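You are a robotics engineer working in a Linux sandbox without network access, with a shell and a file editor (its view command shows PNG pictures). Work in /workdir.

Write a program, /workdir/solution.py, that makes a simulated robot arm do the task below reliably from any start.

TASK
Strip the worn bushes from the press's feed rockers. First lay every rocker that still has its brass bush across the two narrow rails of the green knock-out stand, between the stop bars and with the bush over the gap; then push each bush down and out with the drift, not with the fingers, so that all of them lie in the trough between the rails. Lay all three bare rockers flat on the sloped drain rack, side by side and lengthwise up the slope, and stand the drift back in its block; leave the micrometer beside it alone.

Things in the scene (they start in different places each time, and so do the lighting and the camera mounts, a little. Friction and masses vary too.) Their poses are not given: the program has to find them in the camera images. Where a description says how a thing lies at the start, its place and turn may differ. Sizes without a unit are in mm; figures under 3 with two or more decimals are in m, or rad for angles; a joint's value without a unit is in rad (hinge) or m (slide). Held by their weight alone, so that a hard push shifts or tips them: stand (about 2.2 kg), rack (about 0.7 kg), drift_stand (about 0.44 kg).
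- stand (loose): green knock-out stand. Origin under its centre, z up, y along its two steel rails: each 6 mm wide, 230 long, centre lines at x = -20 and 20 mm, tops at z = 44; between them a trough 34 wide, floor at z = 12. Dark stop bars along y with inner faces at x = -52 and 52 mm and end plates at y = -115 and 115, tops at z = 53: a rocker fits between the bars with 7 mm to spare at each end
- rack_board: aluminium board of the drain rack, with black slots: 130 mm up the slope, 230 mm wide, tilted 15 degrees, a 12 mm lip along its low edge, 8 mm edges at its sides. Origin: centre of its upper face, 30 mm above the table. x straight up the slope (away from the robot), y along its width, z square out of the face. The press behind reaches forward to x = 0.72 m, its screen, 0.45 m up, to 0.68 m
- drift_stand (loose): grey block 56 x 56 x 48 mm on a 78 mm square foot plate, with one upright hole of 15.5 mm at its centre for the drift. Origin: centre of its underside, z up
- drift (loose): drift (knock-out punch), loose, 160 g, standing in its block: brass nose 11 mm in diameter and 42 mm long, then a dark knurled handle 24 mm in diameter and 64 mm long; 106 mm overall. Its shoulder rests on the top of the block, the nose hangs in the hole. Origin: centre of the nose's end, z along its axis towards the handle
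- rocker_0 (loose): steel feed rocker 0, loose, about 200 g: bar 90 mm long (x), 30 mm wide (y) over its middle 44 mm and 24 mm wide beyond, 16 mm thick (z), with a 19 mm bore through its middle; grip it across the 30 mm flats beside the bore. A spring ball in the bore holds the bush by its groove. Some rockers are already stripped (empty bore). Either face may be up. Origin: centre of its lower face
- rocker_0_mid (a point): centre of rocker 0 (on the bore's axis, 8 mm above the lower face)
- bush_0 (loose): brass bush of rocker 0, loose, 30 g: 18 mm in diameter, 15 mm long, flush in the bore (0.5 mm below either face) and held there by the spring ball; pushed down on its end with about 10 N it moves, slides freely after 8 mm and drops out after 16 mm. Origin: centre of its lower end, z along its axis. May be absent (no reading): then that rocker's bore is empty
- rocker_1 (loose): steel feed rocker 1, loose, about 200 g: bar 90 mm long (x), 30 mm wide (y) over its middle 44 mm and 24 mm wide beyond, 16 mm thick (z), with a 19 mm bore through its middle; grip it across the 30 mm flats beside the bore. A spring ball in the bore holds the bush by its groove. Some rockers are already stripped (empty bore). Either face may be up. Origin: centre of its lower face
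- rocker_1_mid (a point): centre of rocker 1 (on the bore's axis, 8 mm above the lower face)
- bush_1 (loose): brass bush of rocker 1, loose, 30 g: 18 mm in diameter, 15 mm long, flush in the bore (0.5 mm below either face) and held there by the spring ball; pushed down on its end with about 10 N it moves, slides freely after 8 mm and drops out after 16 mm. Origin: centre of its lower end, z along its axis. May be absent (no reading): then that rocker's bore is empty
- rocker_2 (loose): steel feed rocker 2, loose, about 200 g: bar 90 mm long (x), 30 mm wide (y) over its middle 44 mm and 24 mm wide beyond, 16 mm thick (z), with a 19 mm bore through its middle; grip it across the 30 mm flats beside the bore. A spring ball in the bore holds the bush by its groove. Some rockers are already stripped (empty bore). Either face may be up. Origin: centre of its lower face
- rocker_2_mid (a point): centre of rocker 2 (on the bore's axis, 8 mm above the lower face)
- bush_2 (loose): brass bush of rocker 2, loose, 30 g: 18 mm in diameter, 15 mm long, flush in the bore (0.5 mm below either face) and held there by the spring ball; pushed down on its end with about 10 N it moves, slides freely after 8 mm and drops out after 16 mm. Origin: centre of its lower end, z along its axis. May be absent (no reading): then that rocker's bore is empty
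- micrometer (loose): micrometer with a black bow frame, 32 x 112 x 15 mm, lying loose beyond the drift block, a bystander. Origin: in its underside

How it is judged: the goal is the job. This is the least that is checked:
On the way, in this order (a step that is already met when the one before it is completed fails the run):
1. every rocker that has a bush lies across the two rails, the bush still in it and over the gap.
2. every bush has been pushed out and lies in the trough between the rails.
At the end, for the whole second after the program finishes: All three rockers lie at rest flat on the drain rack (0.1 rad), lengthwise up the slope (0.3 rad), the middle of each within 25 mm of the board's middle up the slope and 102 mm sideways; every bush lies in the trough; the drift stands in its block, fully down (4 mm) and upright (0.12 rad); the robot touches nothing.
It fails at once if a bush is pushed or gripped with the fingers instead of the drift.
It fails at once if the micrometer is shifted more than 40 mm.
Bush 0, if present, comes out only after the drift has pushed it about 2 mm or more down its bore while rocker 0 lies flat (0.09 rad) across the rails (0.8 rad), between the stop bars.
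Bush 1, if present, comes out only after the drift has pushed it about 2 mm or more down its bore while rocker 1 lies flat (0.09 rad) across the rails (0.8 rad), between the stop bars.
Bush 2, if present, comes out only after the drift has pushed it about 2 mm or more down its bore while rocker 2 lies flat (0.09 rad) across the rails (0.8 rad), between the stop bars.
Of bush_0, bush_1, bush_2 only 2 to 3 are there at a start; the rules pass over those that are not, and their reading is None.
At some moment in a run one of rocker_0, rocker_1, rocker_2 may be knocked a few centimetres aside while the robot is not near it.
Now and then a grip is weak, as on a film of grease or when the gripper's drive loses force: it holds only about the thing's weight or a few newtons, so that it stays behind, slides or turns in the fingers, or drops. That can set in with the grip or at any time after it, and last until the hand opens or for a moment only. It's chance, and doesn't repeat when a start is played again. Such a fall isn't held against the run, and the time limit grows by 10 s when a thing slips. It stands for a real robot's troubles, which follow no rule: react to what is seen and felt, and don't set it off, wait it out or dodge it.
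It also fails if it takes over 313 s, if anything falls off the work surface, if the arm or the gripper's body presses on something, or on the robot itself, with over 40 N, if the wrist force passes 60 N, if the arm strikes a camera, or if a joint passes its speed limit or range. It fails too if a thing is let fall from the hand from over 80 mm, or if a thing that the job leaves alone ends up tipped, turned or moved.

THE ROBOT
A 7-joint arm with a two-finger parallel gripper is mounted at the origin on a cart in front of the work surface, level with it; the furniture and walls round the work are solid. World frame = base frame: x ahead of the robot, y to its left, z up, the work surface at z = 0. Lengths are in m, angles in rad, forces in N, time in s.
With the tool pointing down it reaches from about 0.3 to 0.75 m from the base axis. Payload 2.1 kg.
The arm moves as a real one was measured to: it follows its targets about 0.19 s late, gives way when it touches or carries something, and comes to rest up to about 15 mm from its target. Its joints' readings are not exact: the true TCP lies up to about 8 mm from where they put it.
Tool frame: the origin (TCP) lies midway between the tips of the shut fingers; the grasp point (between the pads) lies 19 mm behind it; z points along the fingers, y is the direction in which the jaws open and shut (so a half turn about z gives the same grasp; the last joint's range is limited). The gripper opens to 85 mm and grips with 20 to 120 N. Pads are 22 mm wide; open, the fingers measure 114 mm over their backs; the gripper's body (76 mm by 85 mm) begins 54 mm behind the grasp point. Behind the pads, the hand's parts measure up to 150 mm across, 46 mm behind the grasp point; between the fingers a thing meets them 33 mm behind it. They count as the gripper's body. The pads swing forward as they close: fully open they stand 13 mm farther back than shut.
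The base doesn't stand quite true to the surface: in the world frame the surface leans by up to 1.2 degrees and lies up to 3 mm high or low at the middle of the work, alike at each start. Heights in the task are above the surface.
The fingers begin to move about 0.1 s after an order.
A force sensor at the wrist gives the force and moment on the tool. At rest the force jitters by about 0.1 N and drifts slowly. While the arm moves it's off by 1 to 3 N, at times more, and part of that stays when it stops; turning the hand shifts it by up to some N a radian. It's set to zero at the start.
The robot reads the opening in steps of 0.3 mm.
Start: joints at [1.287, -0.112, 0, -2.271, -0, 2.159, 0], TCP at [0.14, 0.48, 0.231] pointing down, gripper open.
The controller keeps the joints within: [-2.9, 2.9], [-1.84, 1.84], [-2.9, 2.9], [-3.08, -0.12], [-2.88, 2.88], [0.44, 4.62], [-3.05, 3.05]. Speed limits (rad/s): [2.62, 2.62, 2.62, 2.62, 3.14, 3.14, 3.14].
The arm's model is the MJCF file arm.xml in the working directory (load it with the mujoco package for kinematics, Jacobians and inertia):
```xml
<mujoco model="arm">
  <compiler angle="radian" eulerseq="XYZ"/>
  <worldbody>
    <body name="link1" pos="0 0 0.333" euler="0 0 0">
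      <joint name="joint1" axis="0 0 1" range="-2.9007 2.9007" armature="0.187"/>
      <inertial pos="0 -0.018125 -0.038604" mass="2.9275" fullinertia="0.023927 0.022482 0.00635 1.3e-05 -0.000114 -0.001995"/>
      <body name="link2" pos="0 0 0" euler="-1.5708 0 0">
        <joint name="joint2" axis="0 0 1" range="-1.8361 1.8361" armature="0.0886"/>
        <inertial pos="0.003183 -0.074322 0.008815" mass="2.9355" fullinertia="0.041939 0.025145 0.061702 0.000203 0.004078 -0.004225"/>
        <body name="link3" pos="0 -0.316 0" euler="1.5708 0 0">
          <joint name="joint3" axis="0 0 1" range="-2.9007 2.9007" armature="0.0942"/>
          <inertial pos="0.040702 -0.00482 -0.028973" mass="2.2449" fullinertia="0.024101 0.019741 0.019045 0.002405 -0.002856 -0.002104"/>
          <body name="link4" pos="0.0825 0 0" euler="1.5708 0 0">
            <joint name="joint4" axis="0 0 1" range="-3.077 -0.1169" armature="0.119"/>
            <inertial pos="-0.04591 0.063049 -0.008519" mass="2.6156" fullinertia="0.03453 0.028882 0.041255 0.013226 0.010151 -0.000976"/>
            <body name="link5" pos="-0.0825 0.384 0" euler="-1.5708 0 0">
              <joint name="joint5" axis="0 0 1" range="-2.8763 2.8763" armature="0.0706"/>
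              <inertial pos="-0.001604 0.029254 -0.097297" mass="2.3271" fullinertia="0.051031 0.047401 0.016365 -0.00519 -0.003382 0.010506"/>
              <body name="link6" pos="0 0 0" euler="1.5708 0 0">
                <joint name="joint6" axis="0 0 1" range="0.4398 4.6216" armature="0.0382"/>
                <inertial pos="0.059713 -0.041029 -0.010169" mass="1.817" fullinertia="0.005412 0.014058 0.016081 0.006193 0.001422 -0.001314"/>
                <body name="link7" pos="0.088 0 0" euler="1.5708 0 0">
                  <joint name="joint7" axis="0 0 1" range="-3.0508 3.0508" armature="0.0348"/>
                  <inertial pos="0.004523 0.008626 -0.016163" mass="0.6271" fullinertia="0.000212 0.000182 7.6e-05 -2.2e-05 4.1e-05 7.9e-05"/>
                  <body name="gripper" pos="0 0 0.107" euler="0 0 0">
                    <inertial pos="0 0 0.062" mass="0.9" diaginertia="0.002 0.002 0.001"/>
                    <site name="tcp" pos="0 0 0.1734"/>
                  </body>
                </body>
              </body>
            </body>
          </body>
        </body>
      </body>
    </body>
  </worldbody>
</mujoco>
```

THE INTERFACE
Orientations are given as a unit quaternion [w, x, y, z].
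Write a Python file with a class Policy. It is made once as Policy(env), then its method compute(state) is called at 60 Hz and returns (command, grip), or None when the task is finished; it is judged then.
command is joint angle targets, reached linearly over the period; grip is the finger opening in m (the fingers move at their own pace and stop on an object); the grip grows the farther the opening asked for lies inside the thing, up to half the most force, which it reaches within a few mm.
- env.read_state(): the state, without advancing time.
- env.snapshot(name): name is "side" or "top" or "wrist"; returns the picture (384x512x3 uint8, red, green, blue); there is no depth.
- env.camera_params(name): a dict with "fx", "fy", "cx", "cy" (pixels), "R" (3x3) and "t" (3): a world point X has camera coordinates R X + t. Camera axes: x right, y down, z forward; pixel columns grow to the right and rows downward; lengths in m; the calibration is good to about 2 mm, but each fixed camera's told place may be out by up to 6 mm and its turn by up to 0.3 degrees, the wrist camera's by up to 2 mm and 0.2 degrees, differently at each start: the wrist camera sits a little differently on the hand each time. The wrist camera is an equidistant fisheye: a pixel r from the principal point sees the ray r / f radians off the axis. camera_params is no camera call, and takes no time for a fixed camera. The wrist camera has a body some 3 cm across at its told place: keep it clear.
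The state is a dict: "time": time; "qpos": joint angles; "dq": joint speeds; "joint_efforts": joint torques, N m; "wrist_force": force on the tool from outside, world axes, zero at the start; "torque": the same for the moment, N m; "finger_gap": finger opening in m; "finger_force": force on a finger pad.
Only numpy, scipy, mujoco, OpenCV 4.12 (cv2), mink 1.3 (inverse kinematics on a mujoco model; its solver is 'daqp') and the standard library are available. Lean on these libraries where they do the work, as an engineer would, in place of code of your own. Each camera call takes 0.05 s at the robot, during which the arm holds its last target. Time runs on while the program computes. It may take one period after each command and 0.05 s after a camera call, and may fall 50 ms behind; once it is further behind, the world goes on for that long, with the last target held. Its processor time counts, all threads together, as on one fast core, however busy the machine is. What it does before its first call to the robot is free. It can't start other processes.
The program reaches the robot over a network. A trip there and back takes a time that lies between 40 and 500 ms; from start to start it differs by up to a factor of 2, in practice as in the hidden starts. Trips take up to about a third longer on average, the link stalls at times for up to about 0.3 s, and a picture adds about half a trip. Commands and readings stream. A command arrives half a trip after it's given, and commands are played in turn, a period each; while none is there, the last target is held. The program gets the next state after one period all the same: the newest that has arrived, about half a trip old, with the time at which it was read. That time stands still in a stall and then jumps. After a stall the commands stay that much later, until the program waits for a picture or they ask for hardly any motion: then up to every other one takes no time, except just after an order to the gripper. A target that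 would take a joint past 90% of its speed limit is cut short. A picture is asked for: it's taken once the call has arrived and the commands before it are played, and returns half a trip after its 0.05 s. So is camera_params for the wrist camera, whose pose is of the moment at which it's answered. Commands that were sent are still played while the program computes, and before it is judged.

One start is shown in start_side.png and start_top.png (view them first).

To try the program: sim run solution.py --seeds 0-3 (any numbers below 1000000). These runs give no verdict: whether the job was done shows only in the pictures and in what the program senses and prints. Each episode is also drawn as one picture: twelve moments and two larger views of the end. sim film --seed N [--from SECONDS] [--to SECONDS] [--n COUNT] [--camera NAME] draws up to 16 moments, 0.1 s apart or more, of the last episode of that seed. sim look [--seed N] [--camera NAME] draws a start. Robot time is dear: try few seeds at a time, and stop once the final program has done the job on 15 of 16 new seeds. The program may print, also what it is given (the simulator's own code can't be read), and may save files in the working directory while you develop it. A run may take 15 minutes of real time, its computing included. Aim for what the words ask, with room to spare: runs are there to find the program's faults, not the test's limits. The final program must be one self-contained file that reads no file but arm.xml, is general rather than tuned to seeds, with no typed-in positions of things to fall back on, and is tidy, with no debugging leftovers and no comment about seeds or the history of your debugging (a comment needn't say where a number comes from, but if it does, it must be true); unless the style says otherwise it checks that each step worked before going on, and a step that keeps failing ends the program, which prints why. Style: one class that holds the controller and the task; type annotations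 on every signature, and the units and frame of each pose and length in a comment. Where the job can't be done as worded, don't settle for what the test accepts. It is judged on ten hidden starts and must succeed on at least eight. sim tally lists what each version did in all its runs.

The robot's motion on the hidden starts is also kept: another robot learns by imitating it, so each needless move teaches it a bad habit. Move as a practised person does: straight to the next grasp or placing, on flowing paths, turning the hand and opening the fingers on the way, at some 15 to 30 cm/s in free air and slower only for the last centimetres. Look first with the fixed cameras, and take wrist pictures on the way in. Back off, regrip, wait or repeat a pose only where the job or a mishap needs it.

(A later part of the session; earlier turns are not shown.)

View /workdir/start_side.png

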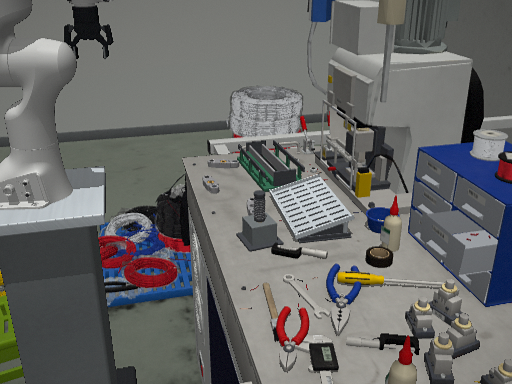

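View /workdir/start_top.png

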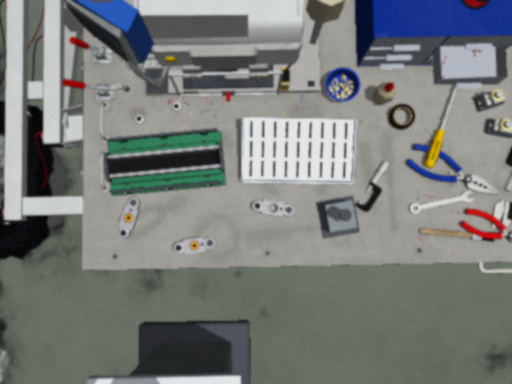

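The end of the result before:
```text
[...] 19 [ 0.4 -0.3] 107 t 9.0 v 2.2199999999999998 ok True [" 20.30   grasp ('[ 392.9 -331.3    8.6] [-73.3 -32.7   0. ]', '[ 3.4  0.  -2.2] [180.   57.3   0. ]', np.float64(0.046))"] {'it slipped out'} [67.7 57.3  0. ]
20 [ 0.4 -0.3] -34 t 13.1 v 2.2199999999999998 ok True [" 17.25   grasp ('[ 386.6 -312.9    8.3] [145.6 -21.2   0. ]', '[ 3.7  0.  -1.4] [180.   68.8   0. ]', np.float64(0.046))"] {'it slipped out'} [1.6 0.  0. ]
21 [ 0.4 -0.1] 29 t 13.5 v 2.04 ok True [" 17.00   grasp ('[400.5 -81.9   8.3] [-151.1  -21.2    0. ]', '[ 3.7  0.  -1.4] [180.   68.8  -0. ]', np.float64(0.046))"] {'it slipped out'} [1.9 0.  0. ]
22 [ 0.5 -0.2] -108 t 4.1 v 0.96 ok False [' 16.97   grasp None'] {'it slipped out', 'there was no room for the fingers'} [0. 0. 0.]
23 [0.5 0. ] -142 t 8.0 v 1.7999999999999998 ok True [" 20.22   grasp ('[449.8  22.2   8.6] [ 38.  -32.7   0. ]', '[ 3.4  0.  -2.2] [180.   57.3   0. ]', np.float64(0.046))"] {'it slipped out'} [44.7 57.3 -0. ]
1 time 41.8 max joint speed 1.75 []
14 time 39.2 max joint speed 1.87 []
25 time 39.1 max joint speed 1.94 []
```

```bash
cd /workdir; export OMP_NUM_THREADS=1; cat > dev/inj.py <<'E'
class Policy(Logged):
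    """opens the fingers for a moment during chosen carries: (kind, which grip of that kind, seconds after the grip)"""
    SC=eval(open('/workdir/dev/scen.txt').read())
    def __init__(s,env):
        super().__init__(env)
        for i in range(99):
            try: os.mkdir(f'/workdir/data/slot{i}'); break
            except FileExistsError: pass
        s.sc=s.SC[i%len(s.SC)]; print('scenario',s.sc); s.n=defaultdict(int); s.due=None
    def grip(s,t,g):
        r=yield from super().grip(t,g)
        kind='drift' if t is s.drift else 'bushed' if t.bush else 'bare'; s.n[kind]+=1
        for k,n,dt in s.sc:
            if k==kind and n==s.n[kind]: s.due=len(s.L)+int(dt*60); s.w=g.width
        return r
    def compute(s,st):
        r=super().compute(st)
        if r and s.due is not None and 0<=len(s.L)-s.due<14:
            if len(s.L)==s.due: s.ev(f'INJECT at {show(s.hand())}')
            return r[0],s.w+.002
        if r and st['time']>125: s.steps=iter(())
        return r
E
echo "[[('bushed',1,.8),('bare',2,.8)],[('drift',1,.7)],[('drift',1,1.3)],[('bushed',2,1.1),('bare',1,1.3)]]" > dev/scen.txt; rm -rf data/run* data/slot*; python dev/mk.py dev/inj.py; time sim run dev/run.py --seeds 5-8
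```

```text
seed 5: ran (46.96 s, 1.18 s of it while the program computed)
  peaks (forces smoothed over 0.04 s; joint_speed as a share of its limit): {'wrist_N': 15.44, 'joint_speed': 0.51}
  printed:
    scenario [('drift', 1, 1.3)]
    18.5 s, punch rocker 1: the grip is weak
    18.8 s, return drift: it slipped out
    29.0 s, pick drift: it has moved
    34.8 s, return drift: it missed the hole
    36.3 s, return drift: it missed the hole
    38.0 s, return drift: it missed the hole
    39.7 s, return drift: it missed the hole
    41.2 s, return drift: it missed the hole
    42.7 s, return drift: it missed the hole
    44.1 s, return drift: it missed the hole
    45.6 s, return drift: it missed the hole
    Stopped: 'return drift' keeps failing (it missed the hole).
    log 1327 wall 298
seed 6: ran (76.33 s, 5.03 s of it while the program computed)
  peaks (forces smoothed over 0.04 s; joint_speed as a share of its limit): {'wrist_N': 14.72, 'joint_speed': 0.48}
  printed:
    scenario [('bushed', 1, 0.8), ('bare', 2, 0.8)]
    5.2 s, lay rocker 2: the grip is weak
    5.5 s, lay rocker 2: it slipped out
    6.1 s, pick rocker 2: it is not where it was
    18.0 s, pick rocker 2: it is nowhere to be found
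    50.1 s, pick rocker 3: the fingers got no firm hold
    51.9 s, pick rocker 3: it has moved
    57.6 s, pick rocker 3: the fingers got no firm hold
    59.5 s, pick rocker 3: it has moved
    65.1 s, pick rocker 3: the fingers got no firm hold
    67.0 s, pick rocker 3: it has moved
    72.8 s, pick rocker 3: the fingers got no firm hold
    74.7 s, pick rocker 3: it is not where it was
    Stopped: 'pick rocker 3' keeps failing (it is not where it was).
    log 8380 wall 475
seed 7: ran (28.67 s, 2.54 s of it while the program computed)
  peaks (forces smoothed over 0.04 s; joint_speed as a share of its limit): {'wrist_N': 5.6, 'joint_speed': 0.52}
  printed:
    scenario [('bushed', 2, 1.1), ('bare', 1, 1.3)]
    11.3 s, lay rocker 3: the grip is weak
    12.2 s, lay rocker 3: it slipped out
    12.9 s, pick rocker 3: it is not where it was
    23.2 s, pick rocker 3: there was no room for the fingers
    23.9 s, pick rocker 3: there was no room for the fingers
    24.5 s, pick rocker 3: there was no room for the fingers
    25.2 s, pick rocker 3: there was no room for the fingers
    25.9 s, pick rocker 3: there was no room for the fingers
    26.5 s, pick rocker 3: there was no room for the fingers
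    27.2 s, pick rocker 3: there was no room for the fingers
    Stopped: 'pick rocker 3' keeps failing (there was no room for the fingers).
    log 8978 wall 190
seed 8: ran (97.52 s, 13.88 s of it while the program computed)
  peaks (forces smoothed over 0.04 s; joint_speed as a share of its limit): {'wrist_N': 5.38, 'joint_speed': 0.39}
  printed:
    scenario [('drift', 1, 0.7)]
    9.8 s, lay rocker 1: the grip is weak
    9.9 s, lay rocker 1: it slipped out
    25.7 s, punch rocker 1: the grip is weak
    26.0 s, return drift: it slipped out
    36.0 s, pick drift: it is not where it was
    45.4 s, pick drift: it is not where it was
    55.1 s, pick drift: it is not where it was
    64.6 s, pick drift: it is not where it was
    74.0 s, pick drift: it is not where it was
    83.5 s, pick drift: it is not where it was
    93.2 s, pick drift: there was no room for the fingers
    95.4 s, pick drift: there was no room for the fingers
    Stopped: 'pick drift' keeps failing (there was no room for the fingers).
    log 1005 wall 668
seed 5 drawn, picture: /workdir/pics/film_18_5.png
seed 6 drawn, picture: /workdir/pics/film_18_6.png
seed 7 drawn, picture: /workdir/pics/film_18_7.png
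seed 8 drawn, picture: /workdir/pics/film_18_8.png
4 run

real	12m15.443s
user	0m0.077s
sys	0m0.015s
```

```bash
cd /workdir; export OMP_NUM_THREADS=1; mkdir -p old/a; cp data/run* old/a/; awk '$1>17' data/run1327.txt | cut -c1-200; python dev/pics.py 1327 8,9,10,11,12,13,14,15,16 1.03
```

View /workdir/m.png

```text
 18.25 INJECT at [ 532.1 -247.9  145.1] [ 2.  -0.1 -0.1]
 18.48 TROUBLE the grip is weak
 18.77 TROUBLE it slipped out
 18.77 FIND drift
 22.25 PIC 6 top err [ 1.8 -1.4  0.1] dq 0.014
 22.25   cpu 1.651
 25.90 PIC 7 wrist err [-0.3 -0.5 -0.3] dq 0.008
 26.84 PIC 8 wrist err [-0.4 -0.2 -0.4] dq 0.015
 26.84   found True [ 570.7 -129.1   59.8] [86.7 63.8 -1.3] z-axis [ 2.9 89.7 44.1]
 26.84   grasp ('[ 571.2 -116.1   62.4] [-92.2  -6.5   0.6]', '[ 3.4  0.  12.8] [180.   57.3   0. ]', np.float64(0.046))
 26.84   cpu 1.077
 28.96 PIC 9 wrist err [-0.   2.  -1.1] dq 0.435
 28.96   locate stand [605.4 -19.9   1.5] [ 1.9 -0.1 -0.1] m 0.41 d [0. 0. 0.]
 28.96   spot drift  [ 570.  -125.5   65.1] [86.9 64.  -1.2] m [0.56] d [-0.7  3.7  5.4] brass 0.00
 28.96   spot rocker 1  [610.4 -84.3  54.3] [ 1.2 -0.2 -0.1] m [0.74] d [3.  0.5 0.7] brass 1.00 on stand [  3.  -64.6  52.7] [-0.7 -0.  -0. ]
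 28.96   grasp ('[ 570.  -127.5   61.7] [-92.3 -29.6   0.6]', '[ 2.3 -0.  -3.3] [180.   34.4   0. ]', np.float64(0.046))
 28.96 TROUBLE it has moved
 28.96   grasp ('[ 570.  -127.5   61.7] [-92.3 -29.6   0.6]', '[ 2.3 -0.  -3.3] [180.   34.4   0. ]', np.float64(0.046))
 28.96   cpu 0.300
 30.08 PIC 10 wrist err [-0.6  1.  -0.6] dq 0.006
 30.08   locate stand [605.4 -19.9   1.5] [ 1.9 -0.1 -0.1] m 0.34 d [0. 0. 0.]
 30.08   spot drift  [ 571.8 -122.3   64.2] [86.7 64.8 -1.4] m [0.41] d [ 1.8  3.2 -0.9] brass 0.00
 30.08   spot rocker 1  [611.2 -83.   54.7] [ 1.1 -0.3 -0.2] m [0.78] d [0.8 1.3 0.5] brass 1.00 on stand [  3.8 -63.3  53.2] [-0.8 -0.2 -0.1]
 30.08   grasp ('[ 572.  -114.1   64.6] [-92.5 -41.9   0.8]', '[ 3.1 -0.   7.6] [180.   22.9   0. ]', np.float64(0.046))
 30.08   cpu 0.252
 31.43 grip drift True gap 22.3 ff 41 F [-1.3  0.2  0.2] err [ 0.5 -0.3  0.1]
 31.43   cpu 0.042
 34.11 PIC 11 wrist err [-2.3 -2.2 -0.2] dq 0.013
 34.11   in_hand False [ 5.6  0.  -5.7] [  0.  -23.1   0. ] m 0.40 was [ 5.6  0.  -5.7] [  0.  -23.1   0. ]
 34.11   locate block [ 442.3 -409.4    4.9] [24.3  0.2 -0.2] m 0.74 d [-2.6  0.5 -0.2]
 34.11   cpu 0.233
 34.83 touch 51.1 F [-0.1 -4.3 21.6] err [  1.  -17.4  48.1]
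 34.83 TROUBLE it missed the hole
 35.57 PIC 12 wrist err [ 1.   0.  -1.6] dq 0.015
 35.57   in_hand False [ 5.6  0.  -5.7] [  0.  -23.1   0. ] m 0.18 was [ 5.6  0.  -5.7] [  0.  -23.1   0. ]
 35.57   locate block [ 441.7 -410.4    3.4] [24.   0.2 -0.3] m 0.77 d [-0.6 -1.  -1.4]
 35.57   cpu 0.229
 36.29 touch 52.4 F [-0.2 -4.3 14.8] err [ -0.2 -17.1  49.7]
 36.29 TROUBLE it missed the hole
 36.29   cpu 0.040
 37.01 PIC 13 wrist err [ 1.   0.4 -1.2] dq 0.013
 37.01   in_hand True [ 4.6  1.  -9.4] [ -0.1 -25.2   0.2] m 0.54 was [ 5.6  0.  -5.7] [  0.  -23.1   0. ]
 37.01   locate block [ 442.  -410.1    4.1] [24.1  0.2 -0.3] m 0.79 d [0.3 0.3 0.6]
 37.01   cpu 0.240
 38.01 touch 49.6 F [-0.   0.4 21.7] err [ -0.1 -19.3  45.8]
 38.01 TROUBLE it missed the hole
 38.01   cpu 0.054
 38.96 PIC 14 wrist err [ 0.4 -0.4 -4.3] dq 0.012
 38.96   in_hand False [ 4.6  1.  -9.4] [ -0.1 -25.2   0.2] m 0.29 was [ 4.6  1.  -9.4] [ -0.1 -25.2   0.2]
 38.96   locate block [ 442.3 -410.9    4.1] [24.1  0.3 -0.3] m 0.74 d [ 0.3 -0.8  0. ]
 38.96   cpu 0.248
 39.74 touch 50.1 F [ 0.1 -0.6 16.2] err [ -0.2 -20.2  45.8]
 39.74 TROUBLE it missed the hole
 39.74   cpu 0.042
 40.49 PIC 15 wrist err [ 0.8 -0.4 -2.6] dq 0.014
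 40.49   in_hand False [ 4.6  1.  -9.4] [ -0.1 -25.2   0.2] m 0.28 was [ 4.6  1.  -9.4] [ -0.1 -25.2   0.2]
 40.49   locate block [ 442.  -410.5    4.1] [24.1  0.3 -0.4] m 0.77 d [-0.3  0.4 -0. ]
 40.49   cpu 0.242
 41.21 touch 50.2 F [-0.3 -3.9 20.3] err [ -0.4 -20.3  45.9]
 41.21 TROUBLE it missed the hole
 41.95 PIC 16 wrist err [ 0.7 -0.6 -2.4] dq 0.011
 41.95   in_hand True [ 2.8 -1.3 -6.9] [ -0.  -21.8  -0. ] m 0.45 was [ 4.6  1.  -9.4] [ -0.1 -25.2   0.2]
 41.95   locate block [ 441.9 -410.4    4.8] [24.   0.3 -0.4] m 0.77 d [-0.   0.1  0.8]
 41.95   cpu 0.209
 42.71 touch 51.1 F [-0.6 -2.2  5.5] err [  0.4 -17.1  48.2]
 42.71 TROUBLE it missed the hole
 43.47 PIC 17 wrist err [ 0.6 -0.3 -1.9] dq 0.015
 43.47   in_hand True [ 2.1 -0.1 -7.7] [ -0.  -22.7  -0.1] m 0.47 was [ 2.8 -1.3 -6.9] [ -0.  -21.8  -0. ]
 43.47   locate block [ 442.6 -410.5    4.1] [24.1  0.3 -0.5] m 0.79 d [ 0.7 -0.2 -0.7]
 43.47   cpu 0.043
 44.14 touch 51.7 F [-0.6 -2.7 20.1] err [ -0.2 -18.3  48.4]
 44.14 TROUBLE it missed the hole
 44.14   cpu 0.043
 44.87 PIC 18 wrist err [ 0.7 -0.2 -1.2] dq 0.021
 44.87   in_hand True [ 2.2 -0.1 -7.9] [ -0.  -22.4  -0.1] m 0.46 was [ 2.1 -0.1 -7.7] [ -0.  -22.7  -0.1]
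 44.87   locate block [ 442.3 -410.4    3.8] [24.1  0.3 -0.5] m 0.78 d [-0.3  0.2 -0.3]
 44.87   cpu 0.048
 45.56 touch 51.5 F [-0.2  0.8 18.2] err [ -0.4 -17.8  48.3]
 45.56 TROUBLE it missed the hole
```

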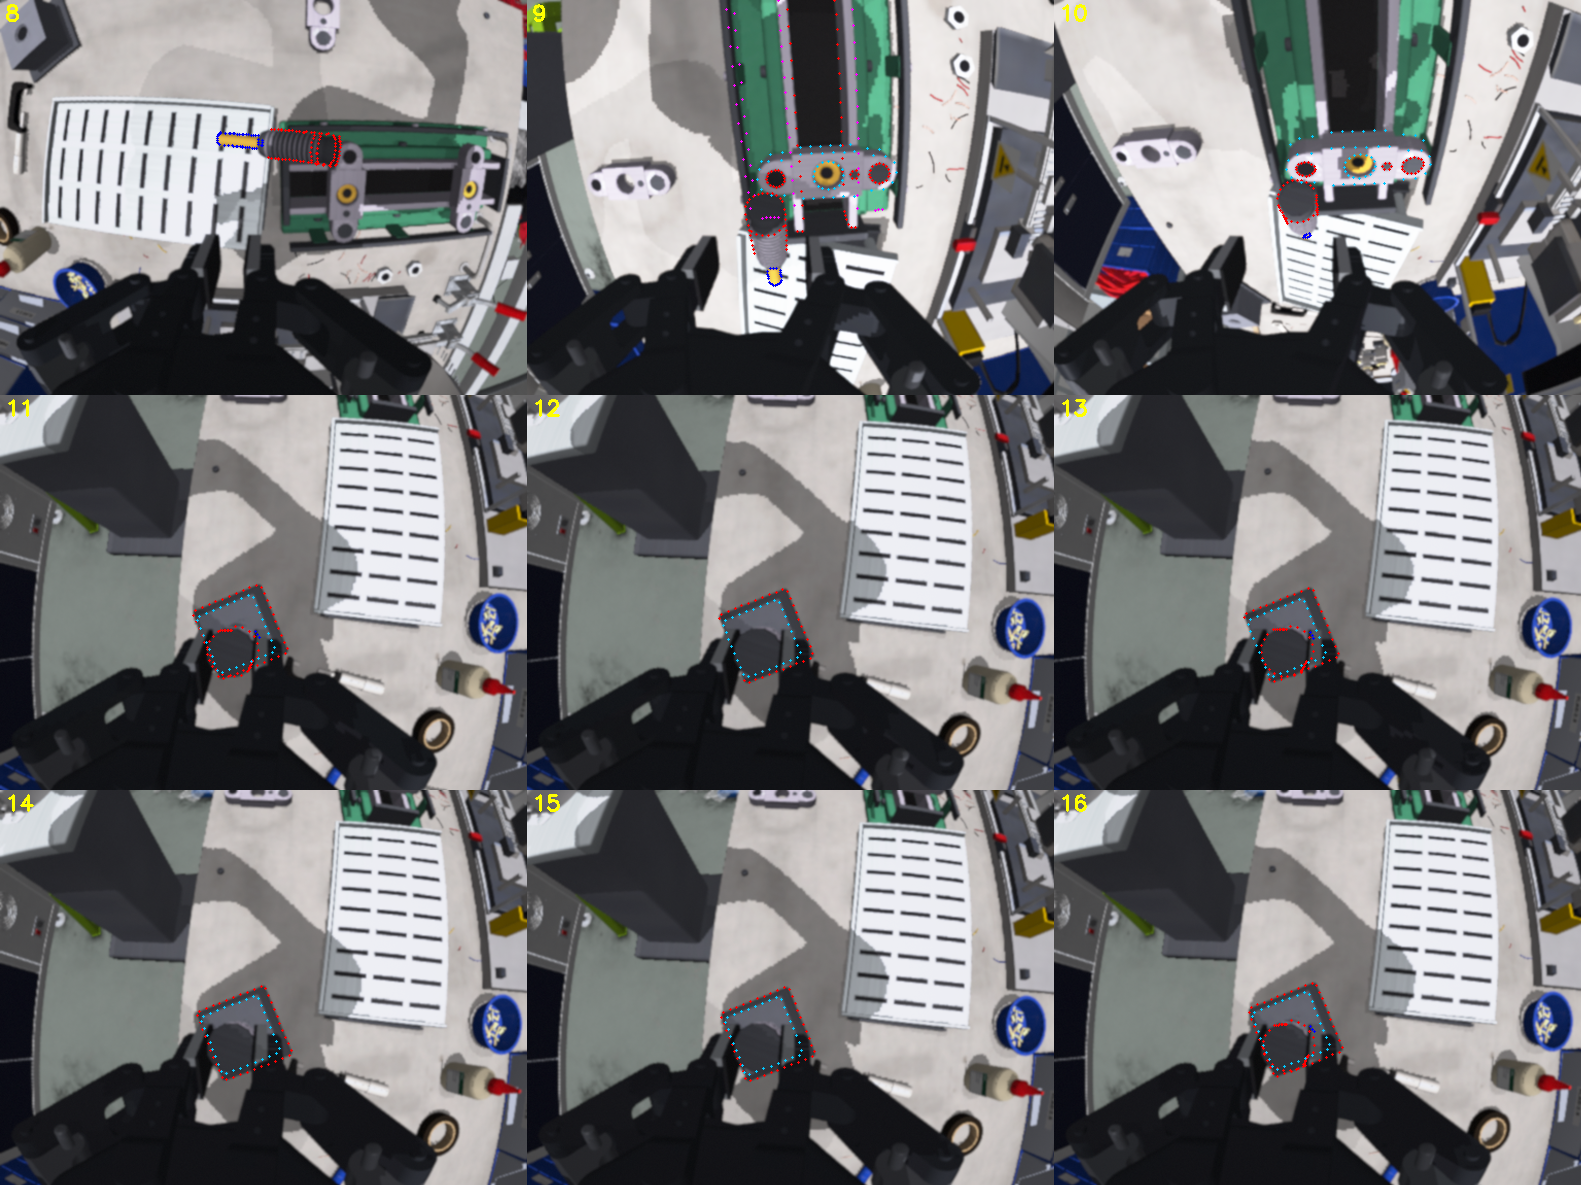

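```bash
cd /workdir; export OMP_NUM_THREADS=1; awk '$1<28|| $1>44' data/run8380.txt | cut -c1-200; python dev/pics.py 8380 2,3,4,5,10,11,21,22,24,25,26,30 1.03
```

View /workdir/m.png

```text
  0.17 PIC 0 top err [-0. -0.  0.] dq 0.002
  0.17 trip 0.070 stand [598.1 -15.5  -0. ] [-1.4  0.  -0. ] rack [ 606.3 -267.6   30.2] [ -1.8 -15.    0. ] block [ 443.8 -454.5    0. ] [75.6  0.   0. ]
  0.17   rocker 1 [ 480.7 -135.7    8. ] [0. 0. 0.] True
  0.17   rocker 2 [435.7  44.3   8. ] [9.2 0.  0. ] True
  0.17   rocker 3 [ 493.6 -238.6    8. ] [96.3  0.   0. ] True
  0.17   cpu 0.656
  3.01 PIC 1 wrist err [ 0.7 -1.2  1. ] dq 0.016
  3.01   spot rocker 2  [442.2  45.4  13.6] [ 7.1 -0.1 -0. ] m [0.81] d [6.4 1.2 5.6] brass 1.00
  4.26 grip rocker 2 True gap 28.6 ff 42 F [-0.5 -0.6  2.3] err [ 1.7 -1.   1.7]
  5.04 INJECT at [487.6  45.6  92.1] [ 4.7 -0.5 -0.1]
  5.24 TROUBLE the grip is weak
  5.54 TROUBLE it slipped out
  6.08 PIC 2 wrist err [-0.4 -1.1 -2.1] dq 0.013
  6.08   locate stand [600.7 -15.8   4.7] [-2.8 -0.  -0. ] m 0.69 d [ 2.6 -0.3  4.7]
  6.08   spot rocker 2 LOST [601.3  48.7  52. ] [-1.3  0.  -0. ] m [0.21, 0.31, 0.24, 0.26, 0.24, 0.27, 0.21] d [0. 0. 0.] brass 0.00 on stand [-2.5 64.5 47.3] [1.4 0.  0. ]
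  6.08 TROUBLE it is not where it was
  6.08 FIND rocker 2
  6.08   cpu 0.220
  9.00 PIC 3 top err [ 1.6 -1.3  0.1] dq 0.019
  9.00   cpu 1.114
 12.10 PIC 4 wrist err [ 0.1 -1.6 -0.3] dq 0.020
 13.04 PIC 5 wrist err [ 0.6 -0.3 -0.5] dq 0.009
 13.04   cpu 1.829
 14.34 PIC 6 wrist err [0.1 0.2 0.2] dq 0.003
 15.37 PIC 7 wrist err [-0.8  3.2  0.6] dq 0.047
 15.37   cpu 1.817
 17.02 PIC 8 wrist err [-0.  -0.5 -0.4] dq 0.002
 17.98 PIC 9 wrist err [ 0.8 -1.7 -0.7] dq 0.005
 17.98   found False [601.3  48.7  52. ] [-1.3  0.  -0. ] z-axis [  0.   0. 100.]
 17.98 TROUBLE it is nowhere to be found
 17.98 FIND rocker 2
 17.98   cpu 3.042
 21.87 PIC 10 top err [ 1.4 -1.3  0.1] dq 0.022
 21.87   cpu 1.358
 24.88 PIC 11 wrist err [ 0.1 -1.5 -0.4] dq 0.020
 25.71 PIC 12 wrist err [ 0.7 -1.  -0.6] dq 0.023
 25.71   found True [587.5  75.9  56.3] [-46.2  10.1  -4.8] z-axis [18.2 -6.8 98.1]
 25.71   grasp ('[599.8  62.9  51.7] [-44.7  -7.   -4.8]', '[18.4  0.  -1.4] [  0.  -17.2  -0. ]', np.float64(0.038))
 25.71   cpu 2.155
 27.50 PIC 13 wrist err [-0.6 -0.4 -0.1] dq 0.199
 27.50   locate stand [601.  -12.9   6.6] [-2.9  0.  -0. ] m 0.54 d [0.3 3.  1.9]
 27.50   spot rocker 2  [587.7  75.4  57.5] [-46.2  10.3  -4.9] m [0.74] d [ 0.2 -0.5  1.2] brass 0.00 on stand [-17.8  87.5  50.9] [-43.2  10.3  -4.8]
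 27.50   grasp ('[594.5  68.5  57.2] [-44.7  -6.8  -4.8]', '[9.6 0.  1.4] [  0.  -17.2  -0. ]', np.float64(0.046))
 27.50   cpu 0.181
 44.70 PIC 20 wrist err [-0.1  0.2  0.4] dq 0.010
 44.70   locate stand [600.9 -16.7   5.1] [-3.  -0.1 -0.1] m 0.56 d [-1.5  0.8  0.3]
 44.70   spot rocker 2  [610.6  47.8  56.8] [-3.1  0.2 -0.1] m [0.78] d [-1.5  0.9  0. ] brass 0.00 on stand [ 6.5 64.8 51.8] [-0.1  0.3 -0. ]
 44.70   spot rocker 3  [567.7 -48.5  56.8] [87.4 -0.7 -0.2] m [0.53, 0.78, 0.67, 0.74, 0.65, 0.45, 0.45] d [-34.6 -31.1   0. ] brass 0.00 on stand [-31.4 -33.6  51.7] [-89.6   0.8   0. ]
 44.70   cpu 0.481
 46.23 PIC 21 wrist err [-0.5 -2.2 -0.2] dq 0.322
 46.23   locate stand [600.9 -16.7   5.1] [-3.  -0.1 -0.1] m 0.32 d [0. 0. 0.]
 46.23   spot rocker 3  [569.5 -48.2  55.8] [87.3 -0.9 -0.2] m [0.66] d [ 1.8  0.3 -0.9] brass 0.00 on stand [-29.6 -33.2  50.8] [-89.7   1.    0. ]
 46.23   spot rocker 1  [603.9 -17.1  56.4] [177.1  -0.    0.1] m [0.4, 0.8, 0.65, 0.47, 0.46, 0.48, 0.47] d [ 3.4 66.3 -0.5] brass 1.00 on stand [ 3.2 -0.3 51.4] [ 0.1  0.2 -0. ]
 46.23   spot rocker 2  [612.6  48.6  55.9] [-2.8  0.3 -0.1] m [0.79] d [ 2.   0.9 -0.9] brass 0.00 on stand [ 8.4 65.8 50.9] [0.2 0.4 0. ]
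 46.23   cpu 0.525
 47.90 touch -9.0 F [-0.4 -1.3  0.3] err [-0.1  0.1 -9. ]
 49.92 grip rocker 3 False gap 20.9 ff 0 F [-0.6 -1.  -0. ] err [-1.2 -0.  -0. ]
 50.08 TROUBLE the fingers got no firm hold
 50.08   grasp None
 50.08   cpu 0.368
 51.87 PIC 22 wrist err [ 0.4 -1.2  0.3] dq 0.361
 51.87   locate stand [598.1 -17.8   4.2] [-4.1 -0.3 -0.1] m 0.58 d [-2.8 -1.1 -0.8]
 51.87   spot rocker 3  [565.2 -49.1  54.2] [87.  -0.9 -0.2] m [0.61] d [-4.4 -1.   7.3] brass 0.00 on stand [-30.4 -33.7  50.1] [-88.9   1.   -0.1]
 51.87   spot rocker 1  [595.  -83.5  56.5] [-3.7 -0.2 -0.2] m [0.36, 0.57, 0.67, 0.76, 0.46, 0.46, 0.41] d [ -8.9 -66.4   0. ] brass 0.42 on stand [  1.8 -65.9  52.1] [ 0.4  0.1 -0. ]
 51.87   spot rocker 2  [571.3  16.2  56.1] [-98.5  -0.1   0.3] m [0.42, 0.67, 0.51, 0.46, 0.4, 0.48, 0.44] d [-41.3 -32.5   0.2] brass 0.00 on stand [-29.   31.8  52. ] [85.6 -0.  -0. ]
 51.87 TROUBLE it has moved
 51.87   cpu 0.847
 53.76 PIC 23 wrist err [-0.3 -0.2 -0.2] dq 0.336
 53.76   locate stand [598.1 -17.8   4.2] [-4.1 -0.3 -0.1] m 0.32 d [0. 0. 0.]
 53.76   spot rocker 3  [563.7 -48.9  56. ] [86.1 -0.9 -0.2] m [0.66] d [-1.5  0.2  1.8] brass 0.00 on stand [-31.9 -33.6  51.9] [-89.8   1.1  -0.1]
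 53.76   spot rocker 1  [598.8 -18.6  56.2] [175.9   0.1   0.2] m [0.43, 0.82, 0.66, 0.49, 0.39, 0.45, 0.44] d [ 3.8 64.9 -0.3] brass 1.00 on stand [ 1.  -0.9 52. ] [ 0.   0.2 -0.1]
 53.76   spot rocker 2  [571.   16.6  57.1] [-98.7  -0.1   0.3] m [0.68] d [-0.2  0.4  1. ] brass 0.00 on stand [-29.2  32.2  53.1] [85.4 -0.  -0. ]
 53.76   cpu 0.690
 55.46 touch -9.0 F [-0.4 -1.1  0.1] err [ 0.1  0.1 -9. ]
 57.48 grip rocker 3 False gap 20.9 ff 0 F [-0.5 -1.  -0.2] err [-2.5  0.1 -0.5]
 57.64 TROUBLE the fingers got no firm hold
 57.64   grasp None
 57.64   cpu 0.427
 59.52 PIC 24 wrist err [0.4 0.1 1.7] dq 0.252
 59.52   locate stand [593.  -18.9   4.2] [-5.7 -0.4 -0.1] m 0.60 d [-5.1 -1.1 -0.1]
 59.52   spot rocker 3  [559.1 -49.3  54.3] [85.4 -0.9 -0.2] m [0.61] d [-4.6 -0.5  7.2] brass 0.00 on stand [-30.3 -33.7  50.2] [-88.9   1.1  -0.2]
 59.52   spot rocker 1  [588.1 -84.5  56.4] [-5.3 -0.3 -0.2] m [0.36, 0.57, 0.65, 0.69, 0.46, 0.42, 0.46] d [-10.7 -65.9   0.2] brass 0.33 on stand [  2.1 -65.9  52. ] [ 0.5  0.2 -0. ]
 59.52   spot rocker 2  [567.1  15.8  55.9] [-100.    -0.1    0.5] m [0.69] d [-3.9 -0.8 -1.2] brass 0.00 on stand [-28.9  31.8  52. ] [85.7 -0.  -0. ]
 59.52 TROUBLE it has moved
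 59.52   cpu 0.658
 61.27 PIC 25 wrist err [-0.3 -0.2 -0.3] dq 0.339
 61.27   locate stand [593.  -18.9   4.2] [-5.7 -0.4 -0.1] m 0.31 d [0. 0. 0.]
 61.27   spot rocker 3  [558.1 -48.4  56. ] [85.  -1.  -0.2] m [0.65] d [-1.   0.9  1.7] brass 0.00 on stand [-31.3 -32.9  52. ] [-89.3   1.2  -0.3]
 61.27   spot rocker 1  [593.8 -18.8  56.3] [174.9   0.1   0.2] m [0.43, 0.82, 0.64, 0.45, 0.53, 0.43, 0.4] d [ 5.7 65.8 -0. ] brass 1.00 on stand [ 1.2  0.1 52.1] [ 0.6  0.3 -0.1]
 61.27   spot rocker 2  [566.7  16.9  57.2] [-99.8  -0.1   0.4] m [0.67] d [-0.4  1.1  1.3] brass 0.00 on stand [-29.3  32.9  53.3] [86. -0. -0.]
 61.27   cpu 0.619
 62.94 touch -8.7 F [-0.4 -1.1 -0. ] err [ 0.2  0.1 -8.7]
 64.97 grip rocker 3 False gap 20.9 ff 0 F [-0.8 -0.9 -0. ] err [-2.5  0.2 -0.4]
 65.13 TROUBLE the fingers got no firm hold
 65.13   grasp None
 65.13   cpu 0.422
 67.05 PIC 26 wrist err [ 0.3 -1.   0.4] dq 0.293
 67.05   locate stand [588.6 -17.8   4.4] [-6.5 -0.6 -0.1] m 0.61 d [-4.4  1.1  0.2]
 67.05   spot rocker 3  [554.4 -47.7  54.6] [84.8 -1.  -0.2] m [0.6] d [-3.8  0.6  7.3] brass 0.00 on stand [-30.2 -33.7  50.4] [-88.8   1.2  -0.4]
 67.05   spot rocker 1  [583.  -83.4  56.6] [-5.9 -0.4 -0.2] m [0.35, 0.59, 0.7, 0.64, 0.43, 0.42, 0.27] d [-10.9 -64.6   0.2] brass 0.42 on stand [  2.3 -65.9  52. ] [ 0.6  0.2 -0. ]
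 67.05   spot rocker 2  [563.2  17.3  56. ] [-100.7   -0.1    0.6] m [0.64] d [-3.5  0.4 -1.2] brass 0.00 on stand [-28.7  31.9  52. ] [85.7  0.  -0. ]
 67.05 TROUBLE it has moved
 67.05   cpu 0.658
 68.98 PIC 27 wrist err [-0.1  0.8 -0.3] dq 0.195
 68.98   locate stand [588.6 -17.8   4.4] [-6.5 -0.6 -0.1] m 0.29 d [0. 0. 0.]
 68.98   spot rocker 3  [552.9 -47.1  56.6] [84.4 -1.1 -0.2] m [0.64] d [-1.4  0.6  2.1] brass 0.00 on stand [-31.6 -33.3  52.5] [-89.1   1.3  -0.4]
 68.98   spot rocker 1  [588.9 -18.1  56.6] [174.1   0.2   0.2] m [0.43, 0.8, 0.64, 0.5, 0.5, 0.41, 0.38] d [ 5.9 65.3  0. ] brass 1.00 on stand [ 0.8 -0.4 52.2] [ 0.6  0.4 -0.1]
 68.98   spot rocker 2  [562.1  17.9  57.2] [-100.3   -0.1    0.6] m [0.66] d [-1.1  0.5  1.2] brass 0.00 on stand [-29.8  32.3  53.2] [86.2  0.  -0. ]
 68.98   cpu 0.559
 70.64 touch -9.0 F [-0.5 -1.2  0.3] err [ 0.1 -0.3 -9. ]
 72.65 grip rocker 3 False gap 20.9 ff 3 F [-2.6 -1.3  5.5] err [-3.   0.1  4.9]
 72.83 TROUBLE the fingers got no firm hold
 72.83   grasp None
 72.83   cpu 0.398
 74.71 PIC 28 wrist err [ 0.6 -0.8  0.1] dq 0.296
 74.71   locate stand [590.7 -17.6   4.7] [-6.  -0.7 -0.1] m 0.60 d [2.1 0.2 0.3]
 74.71   spot rocker 3 LOST [553.  -46.9  47.7] [84.4 -1.1 -0.2] m [0.23, 0.38, 0.28, 0.3, 0.28, 0.29, 0.28] d [0. 0. 0.] brass 0.00 on stand [-33.9 -33.2  43.3] [-89.6   1.3  -0.6]
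 74.71   spot rocker 1 unseen [588.9 -18.1  56.6] [174.1   0.2   0.2] m [0.22, 0.34, 0.29, 0.38, 0.26, 0.27, 0.28] d [0. 0. 0.] brass 0.21 on stand [-1.1 -0.8 51.9] [ 0.1  0.5 -0.1]
 74.71   spot rocker 2 LOST [562.1  17.9  57.2] [-100.3   -0.1    0.6] m [0.24, 0.29, 0.38, 0.27, 0.24, 0.28, 0.28] d [0. 0. 0.] brass 0.00 on stand [-31.5  32.2  53. ] [85.7  0.   0.2]
 74.71 TROUBLE it is not where it was
 74.71   cpu 0.762
Traceback (most recent call last):
  File "/workdir/dev/pics.py", line 7, in <module>
    p=D['P'][i]; v=View(**p['view']); im=cv2.resize(p['im'],None,fx=k,fy=k,interpolation=cv2.INTER_CUBIC)
      ~~~~~~^^^
IndexError: list index out of range
```

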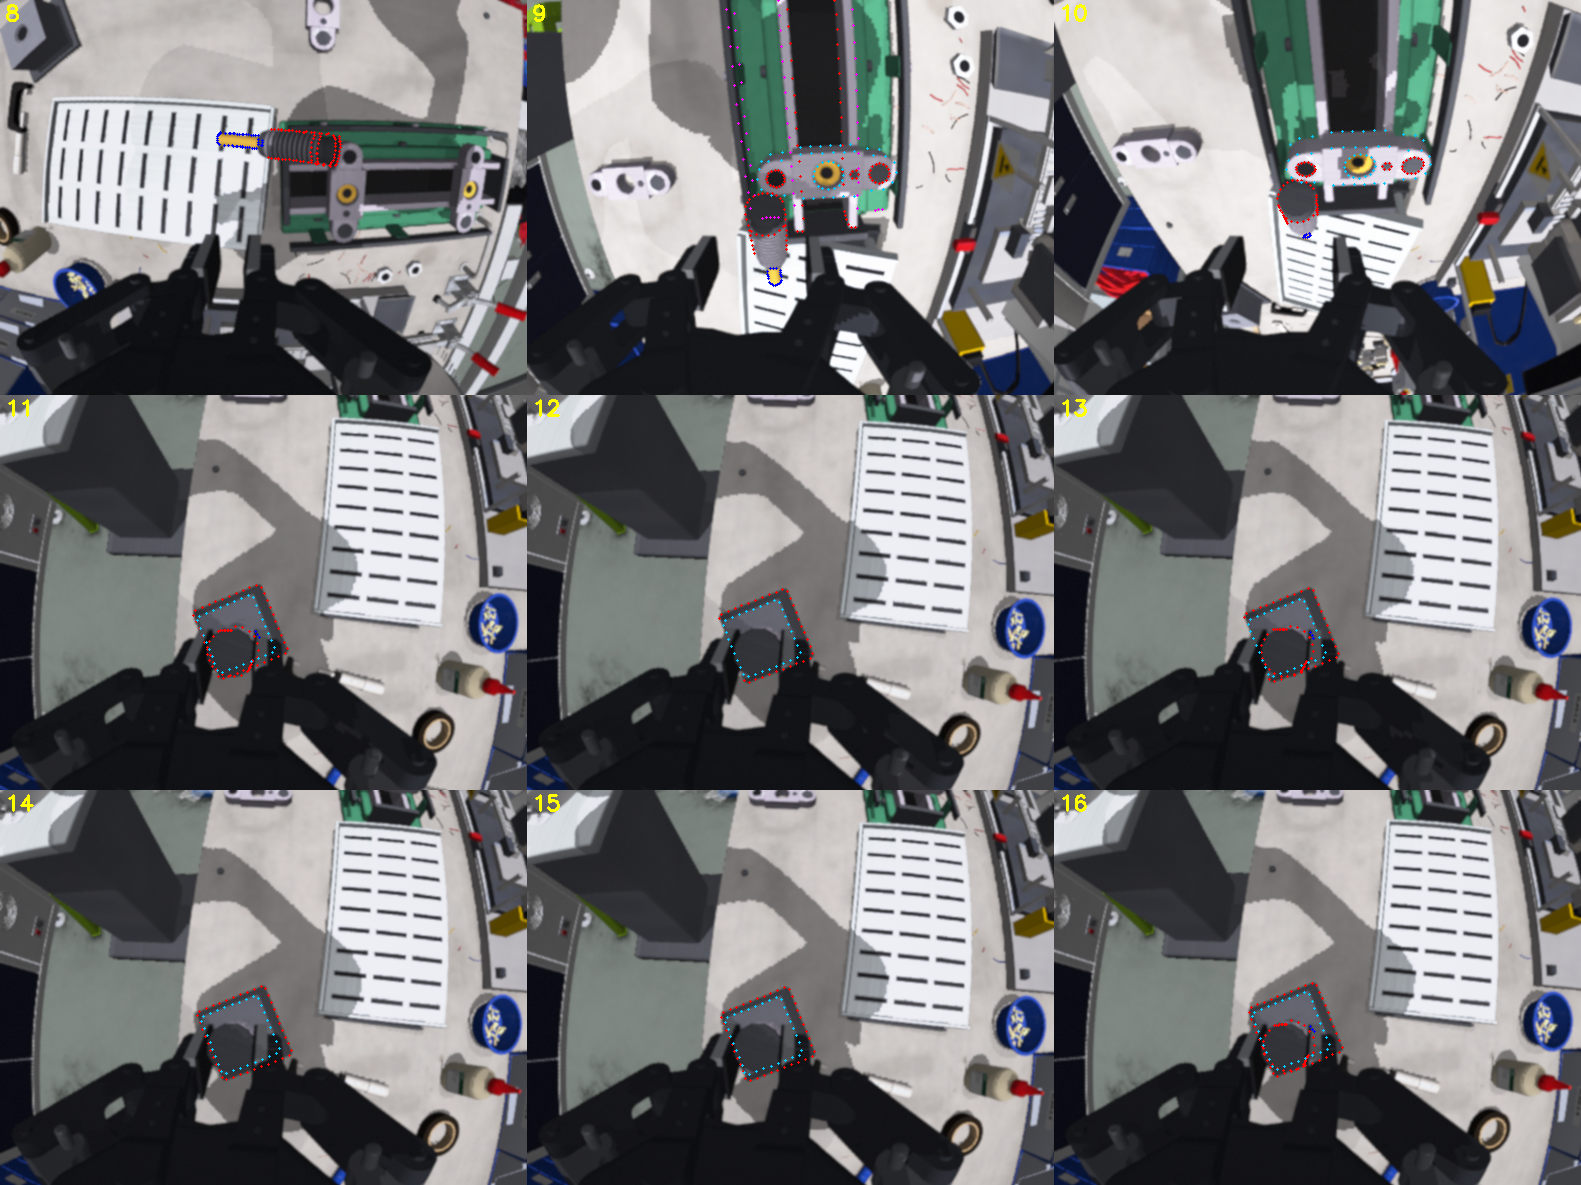

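```bash
cd /workdir; export OMP_NUM_THREADS=1; awk '$1>27.4&& $1<45' data/run8380.txt | cut -c1-200;  M=.55 python dev/pics.py 8380 2,3,4,5,10,11,13,14,16,19,20,21 1.03
```

View /workdir/m.png

```text
 27.50 PIC 13 wrist err [-0.6 -0.4 -0.1] dq 0.199
 27.50   locate stand [601.  -12.9   6.6] [-2.9  0.  -0. ] m 0.54 d [0.3 3.  1.9]
 27.50   spot rocker 2  [587.7  75.4  57.5] [-46.2  10.3  -4.9] m [0.74] d [ 0.2 -0.5  1.2] brass 0.00 on stand [-17.8  87.5  50.9] [-43.2  10.3  -4.8]
 27.50   grasp ('[594.5  68.5  57.2] [-44.7  -6.8  -4.8]', '[9.6 0.  1.4] [  0.  -17.2  -0. ]', np.float64(0.046))
 27.50   cpu 0.181
 28.58 grip rocker 2 True gap 27.6 ff 55 F [-1.1 -1.2  5.8] err [ 0.6 -0.7  0.5]
 30.09 PIC 14 wrist err [-0.2 -1.9  0.6] dq 0.002
 30.09   in_hand True [-11.8   0.1   0.9] [-0.1 17.3 -0. ] m 0.66 was [-10.5   0.1   1.1] [ 0.  17.2  0. ]
 30.09   locate stand [601.1 -13.6   4.9] [-2.9 -0.1  0. ] m 0.64 d [ 0.1 -0.7 -1.8]
 30.09   cpu 0.084
 31.19 touch 0.3 F [-0.6 -0.6  2.2] err [3.7 0.  1.5]
 32.92 PIC 15 wrist err [ 0.1 -0.6  0.3] dq 0.002
 32.92   spot rocker 1  [ 484.6 -136.7   13.4] [-1.5 -0.1 -0. ] m [0.79] d [ 3.8 -1.   5.4] brass 1.00
 32.92   spot rocker 3  [ 495.2 -242.    14.1] [96.9  0.3 -0. ] m [0.82] d [ 1.6 -3.5  6.1] brass 1.00
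 32.92   cpu 0.094
 34.17 grip rocker 1 True gap 28.9 ff 38 F [-0.8 -0.4  4.9] err [ 1.  -0.7  1.3]
 35.48 PIC 16 wrist err [ 0.3  0.4 -0.6] dq 0.022
 35.48   in_hand True [-1.5 -0.3  3.1] [-0.   0.1  0.1] m 0.70 was [-1.   0.7  3.2] [-0.   0.1  0.1]
 35.48   locate stand [603.5 -17.5   3.9] [-2.9 -0.1 -0. ] m 0.69 d [ 2.4 -3.9 -0.9]
 35.48   spot rocker 2  [613.2  47.   55.7] [-3.   0.1  0. ] m [0.83] d [ 8.9 -4.3 -1.2] brass 0.00 on stand [ 6.6 64.9 51.8] [-0.1  0.2  0. ]
 35.48   cpu 0.103
 36.38 touch 0.6 F [-0.8 -0.5  2. ] err [ 0.1 -0.2  0.6]
 37.81 PIC 17 wrist err [-0.2 -0.5  0.1] dq 0.008
 37.81   locate stand [601.1 -16.2   5.5] [-3.  -0.1 -0.1] m 0.64 d [-2.4  1.3  1.5]
 37.81   spot rocker 2  [610.7  48.3  57.3] [-3.   0.2 -0.1] m [0.77] d [-2.5  1.2  1.6] brass 0.00 on stand [ 6.4 64.8 51.9] [-0.1  0.3  0. ]
 37.81   grasp ('[ 495.2 -242.     9.6] [-83.1  -0.3   0. ]', '[-0.   0.  -4.5] [180.   0.   0.]', np.float64(0.038))
 37.81   cpu 0.101
 39.48 PIC 18 wrist err [-0.7  0.3  0.4] dq 0.021
 39.48   spot rocker 3  [ 496.7 -240.9   14.3] [97.   0.2  0. ] m [0.77] d [1.5 1.1 0.1] brass 1.00
 39.48   grasp ('[ 496.7 -240.9    9.8] [-83.   -0.2  -0. ]', '[ 0.   0.  -4.5] [180.   0.   0.]', np.float64(0.038))
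 39.48   cpu 0.057
 40.75 grip rocker 3 True gap 28.9 ff 38 F [-2.1 -0.3  6.4] err [ 0.  -0.7  1. ]
 42.54 PIC 19 wrist err [ 0.1  0.5 -0.2] dq 0.025
 42.54   in_hand True [-0.7 -0.2  3.2] [179.9  -0.1  -0.1] m 0.75 was [-0.7  0.   3.5] [180.   -0.1  -0.1]
 42.54   locate stand [602.4 -17.5   4.8] [-2.9 -0.2 -0.1] m 0.64 d [ 1.4 -1.3 -0.7]
 42.54   spot rocker 1  [600.5 -83.4  56.9] [-2.8 -0.1 -0.1] m [0.54, 0.54, 0.46, 0.42, 0.4, 0.4, 0.42] d [ 0.4 -1.   1. ] brass 1.00 on stand [  1.6 -66.   52. ] [ 0.1  0.1 -0. ]
 42.54   spot rocker 2  [612.2  46.9  56.7] [-3.1 -0.1 -0.1] m [0.52, 0.43, 0.52, 0.36, 0.4, 0.46, 0.39] d [ 1.4 -1.4 -0.5] brass 0.00 on stand [ 6.6 64.7 52. ] [-0.1  0.1  0. ]
 42.54   cpu 0.578
 43.48 touch 0.2 F [-0.1 -0.6  2.9] err [-0.1  0.1  0.2]
 44.70 PIC 20 wrist err [-0.1  0.2  0.4] dq 0.010
 44.70   locate stand [600.9 -16.7   5.1] [-3.  -0.1 -0.1] m 0.56 d [-1.5  0.8  0.3]
 44.70   spot rocker 2  [610.6  47.8  56.8] [-3.1  0.2 -0.1] m [0.78] d [-1.5  0.9  0. ] brass 0.00 on stand [ 6.5 64.8 51.8] [-0.1  0.3 -0. ]
 44.70   spot rocker 3  [567.7 -48.5  56.8] [87.4 -0.7 -0.2] m [0.53, 0.78, 0.67, 0.74, 0.65, 0.45, 0.45] d [-34.6 -31.1   0. ] brass 0.00 on stand [-31.4 -33.6  51.7] [-89.6   0.8   0. ]
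 44.70   cpu 0.481
```

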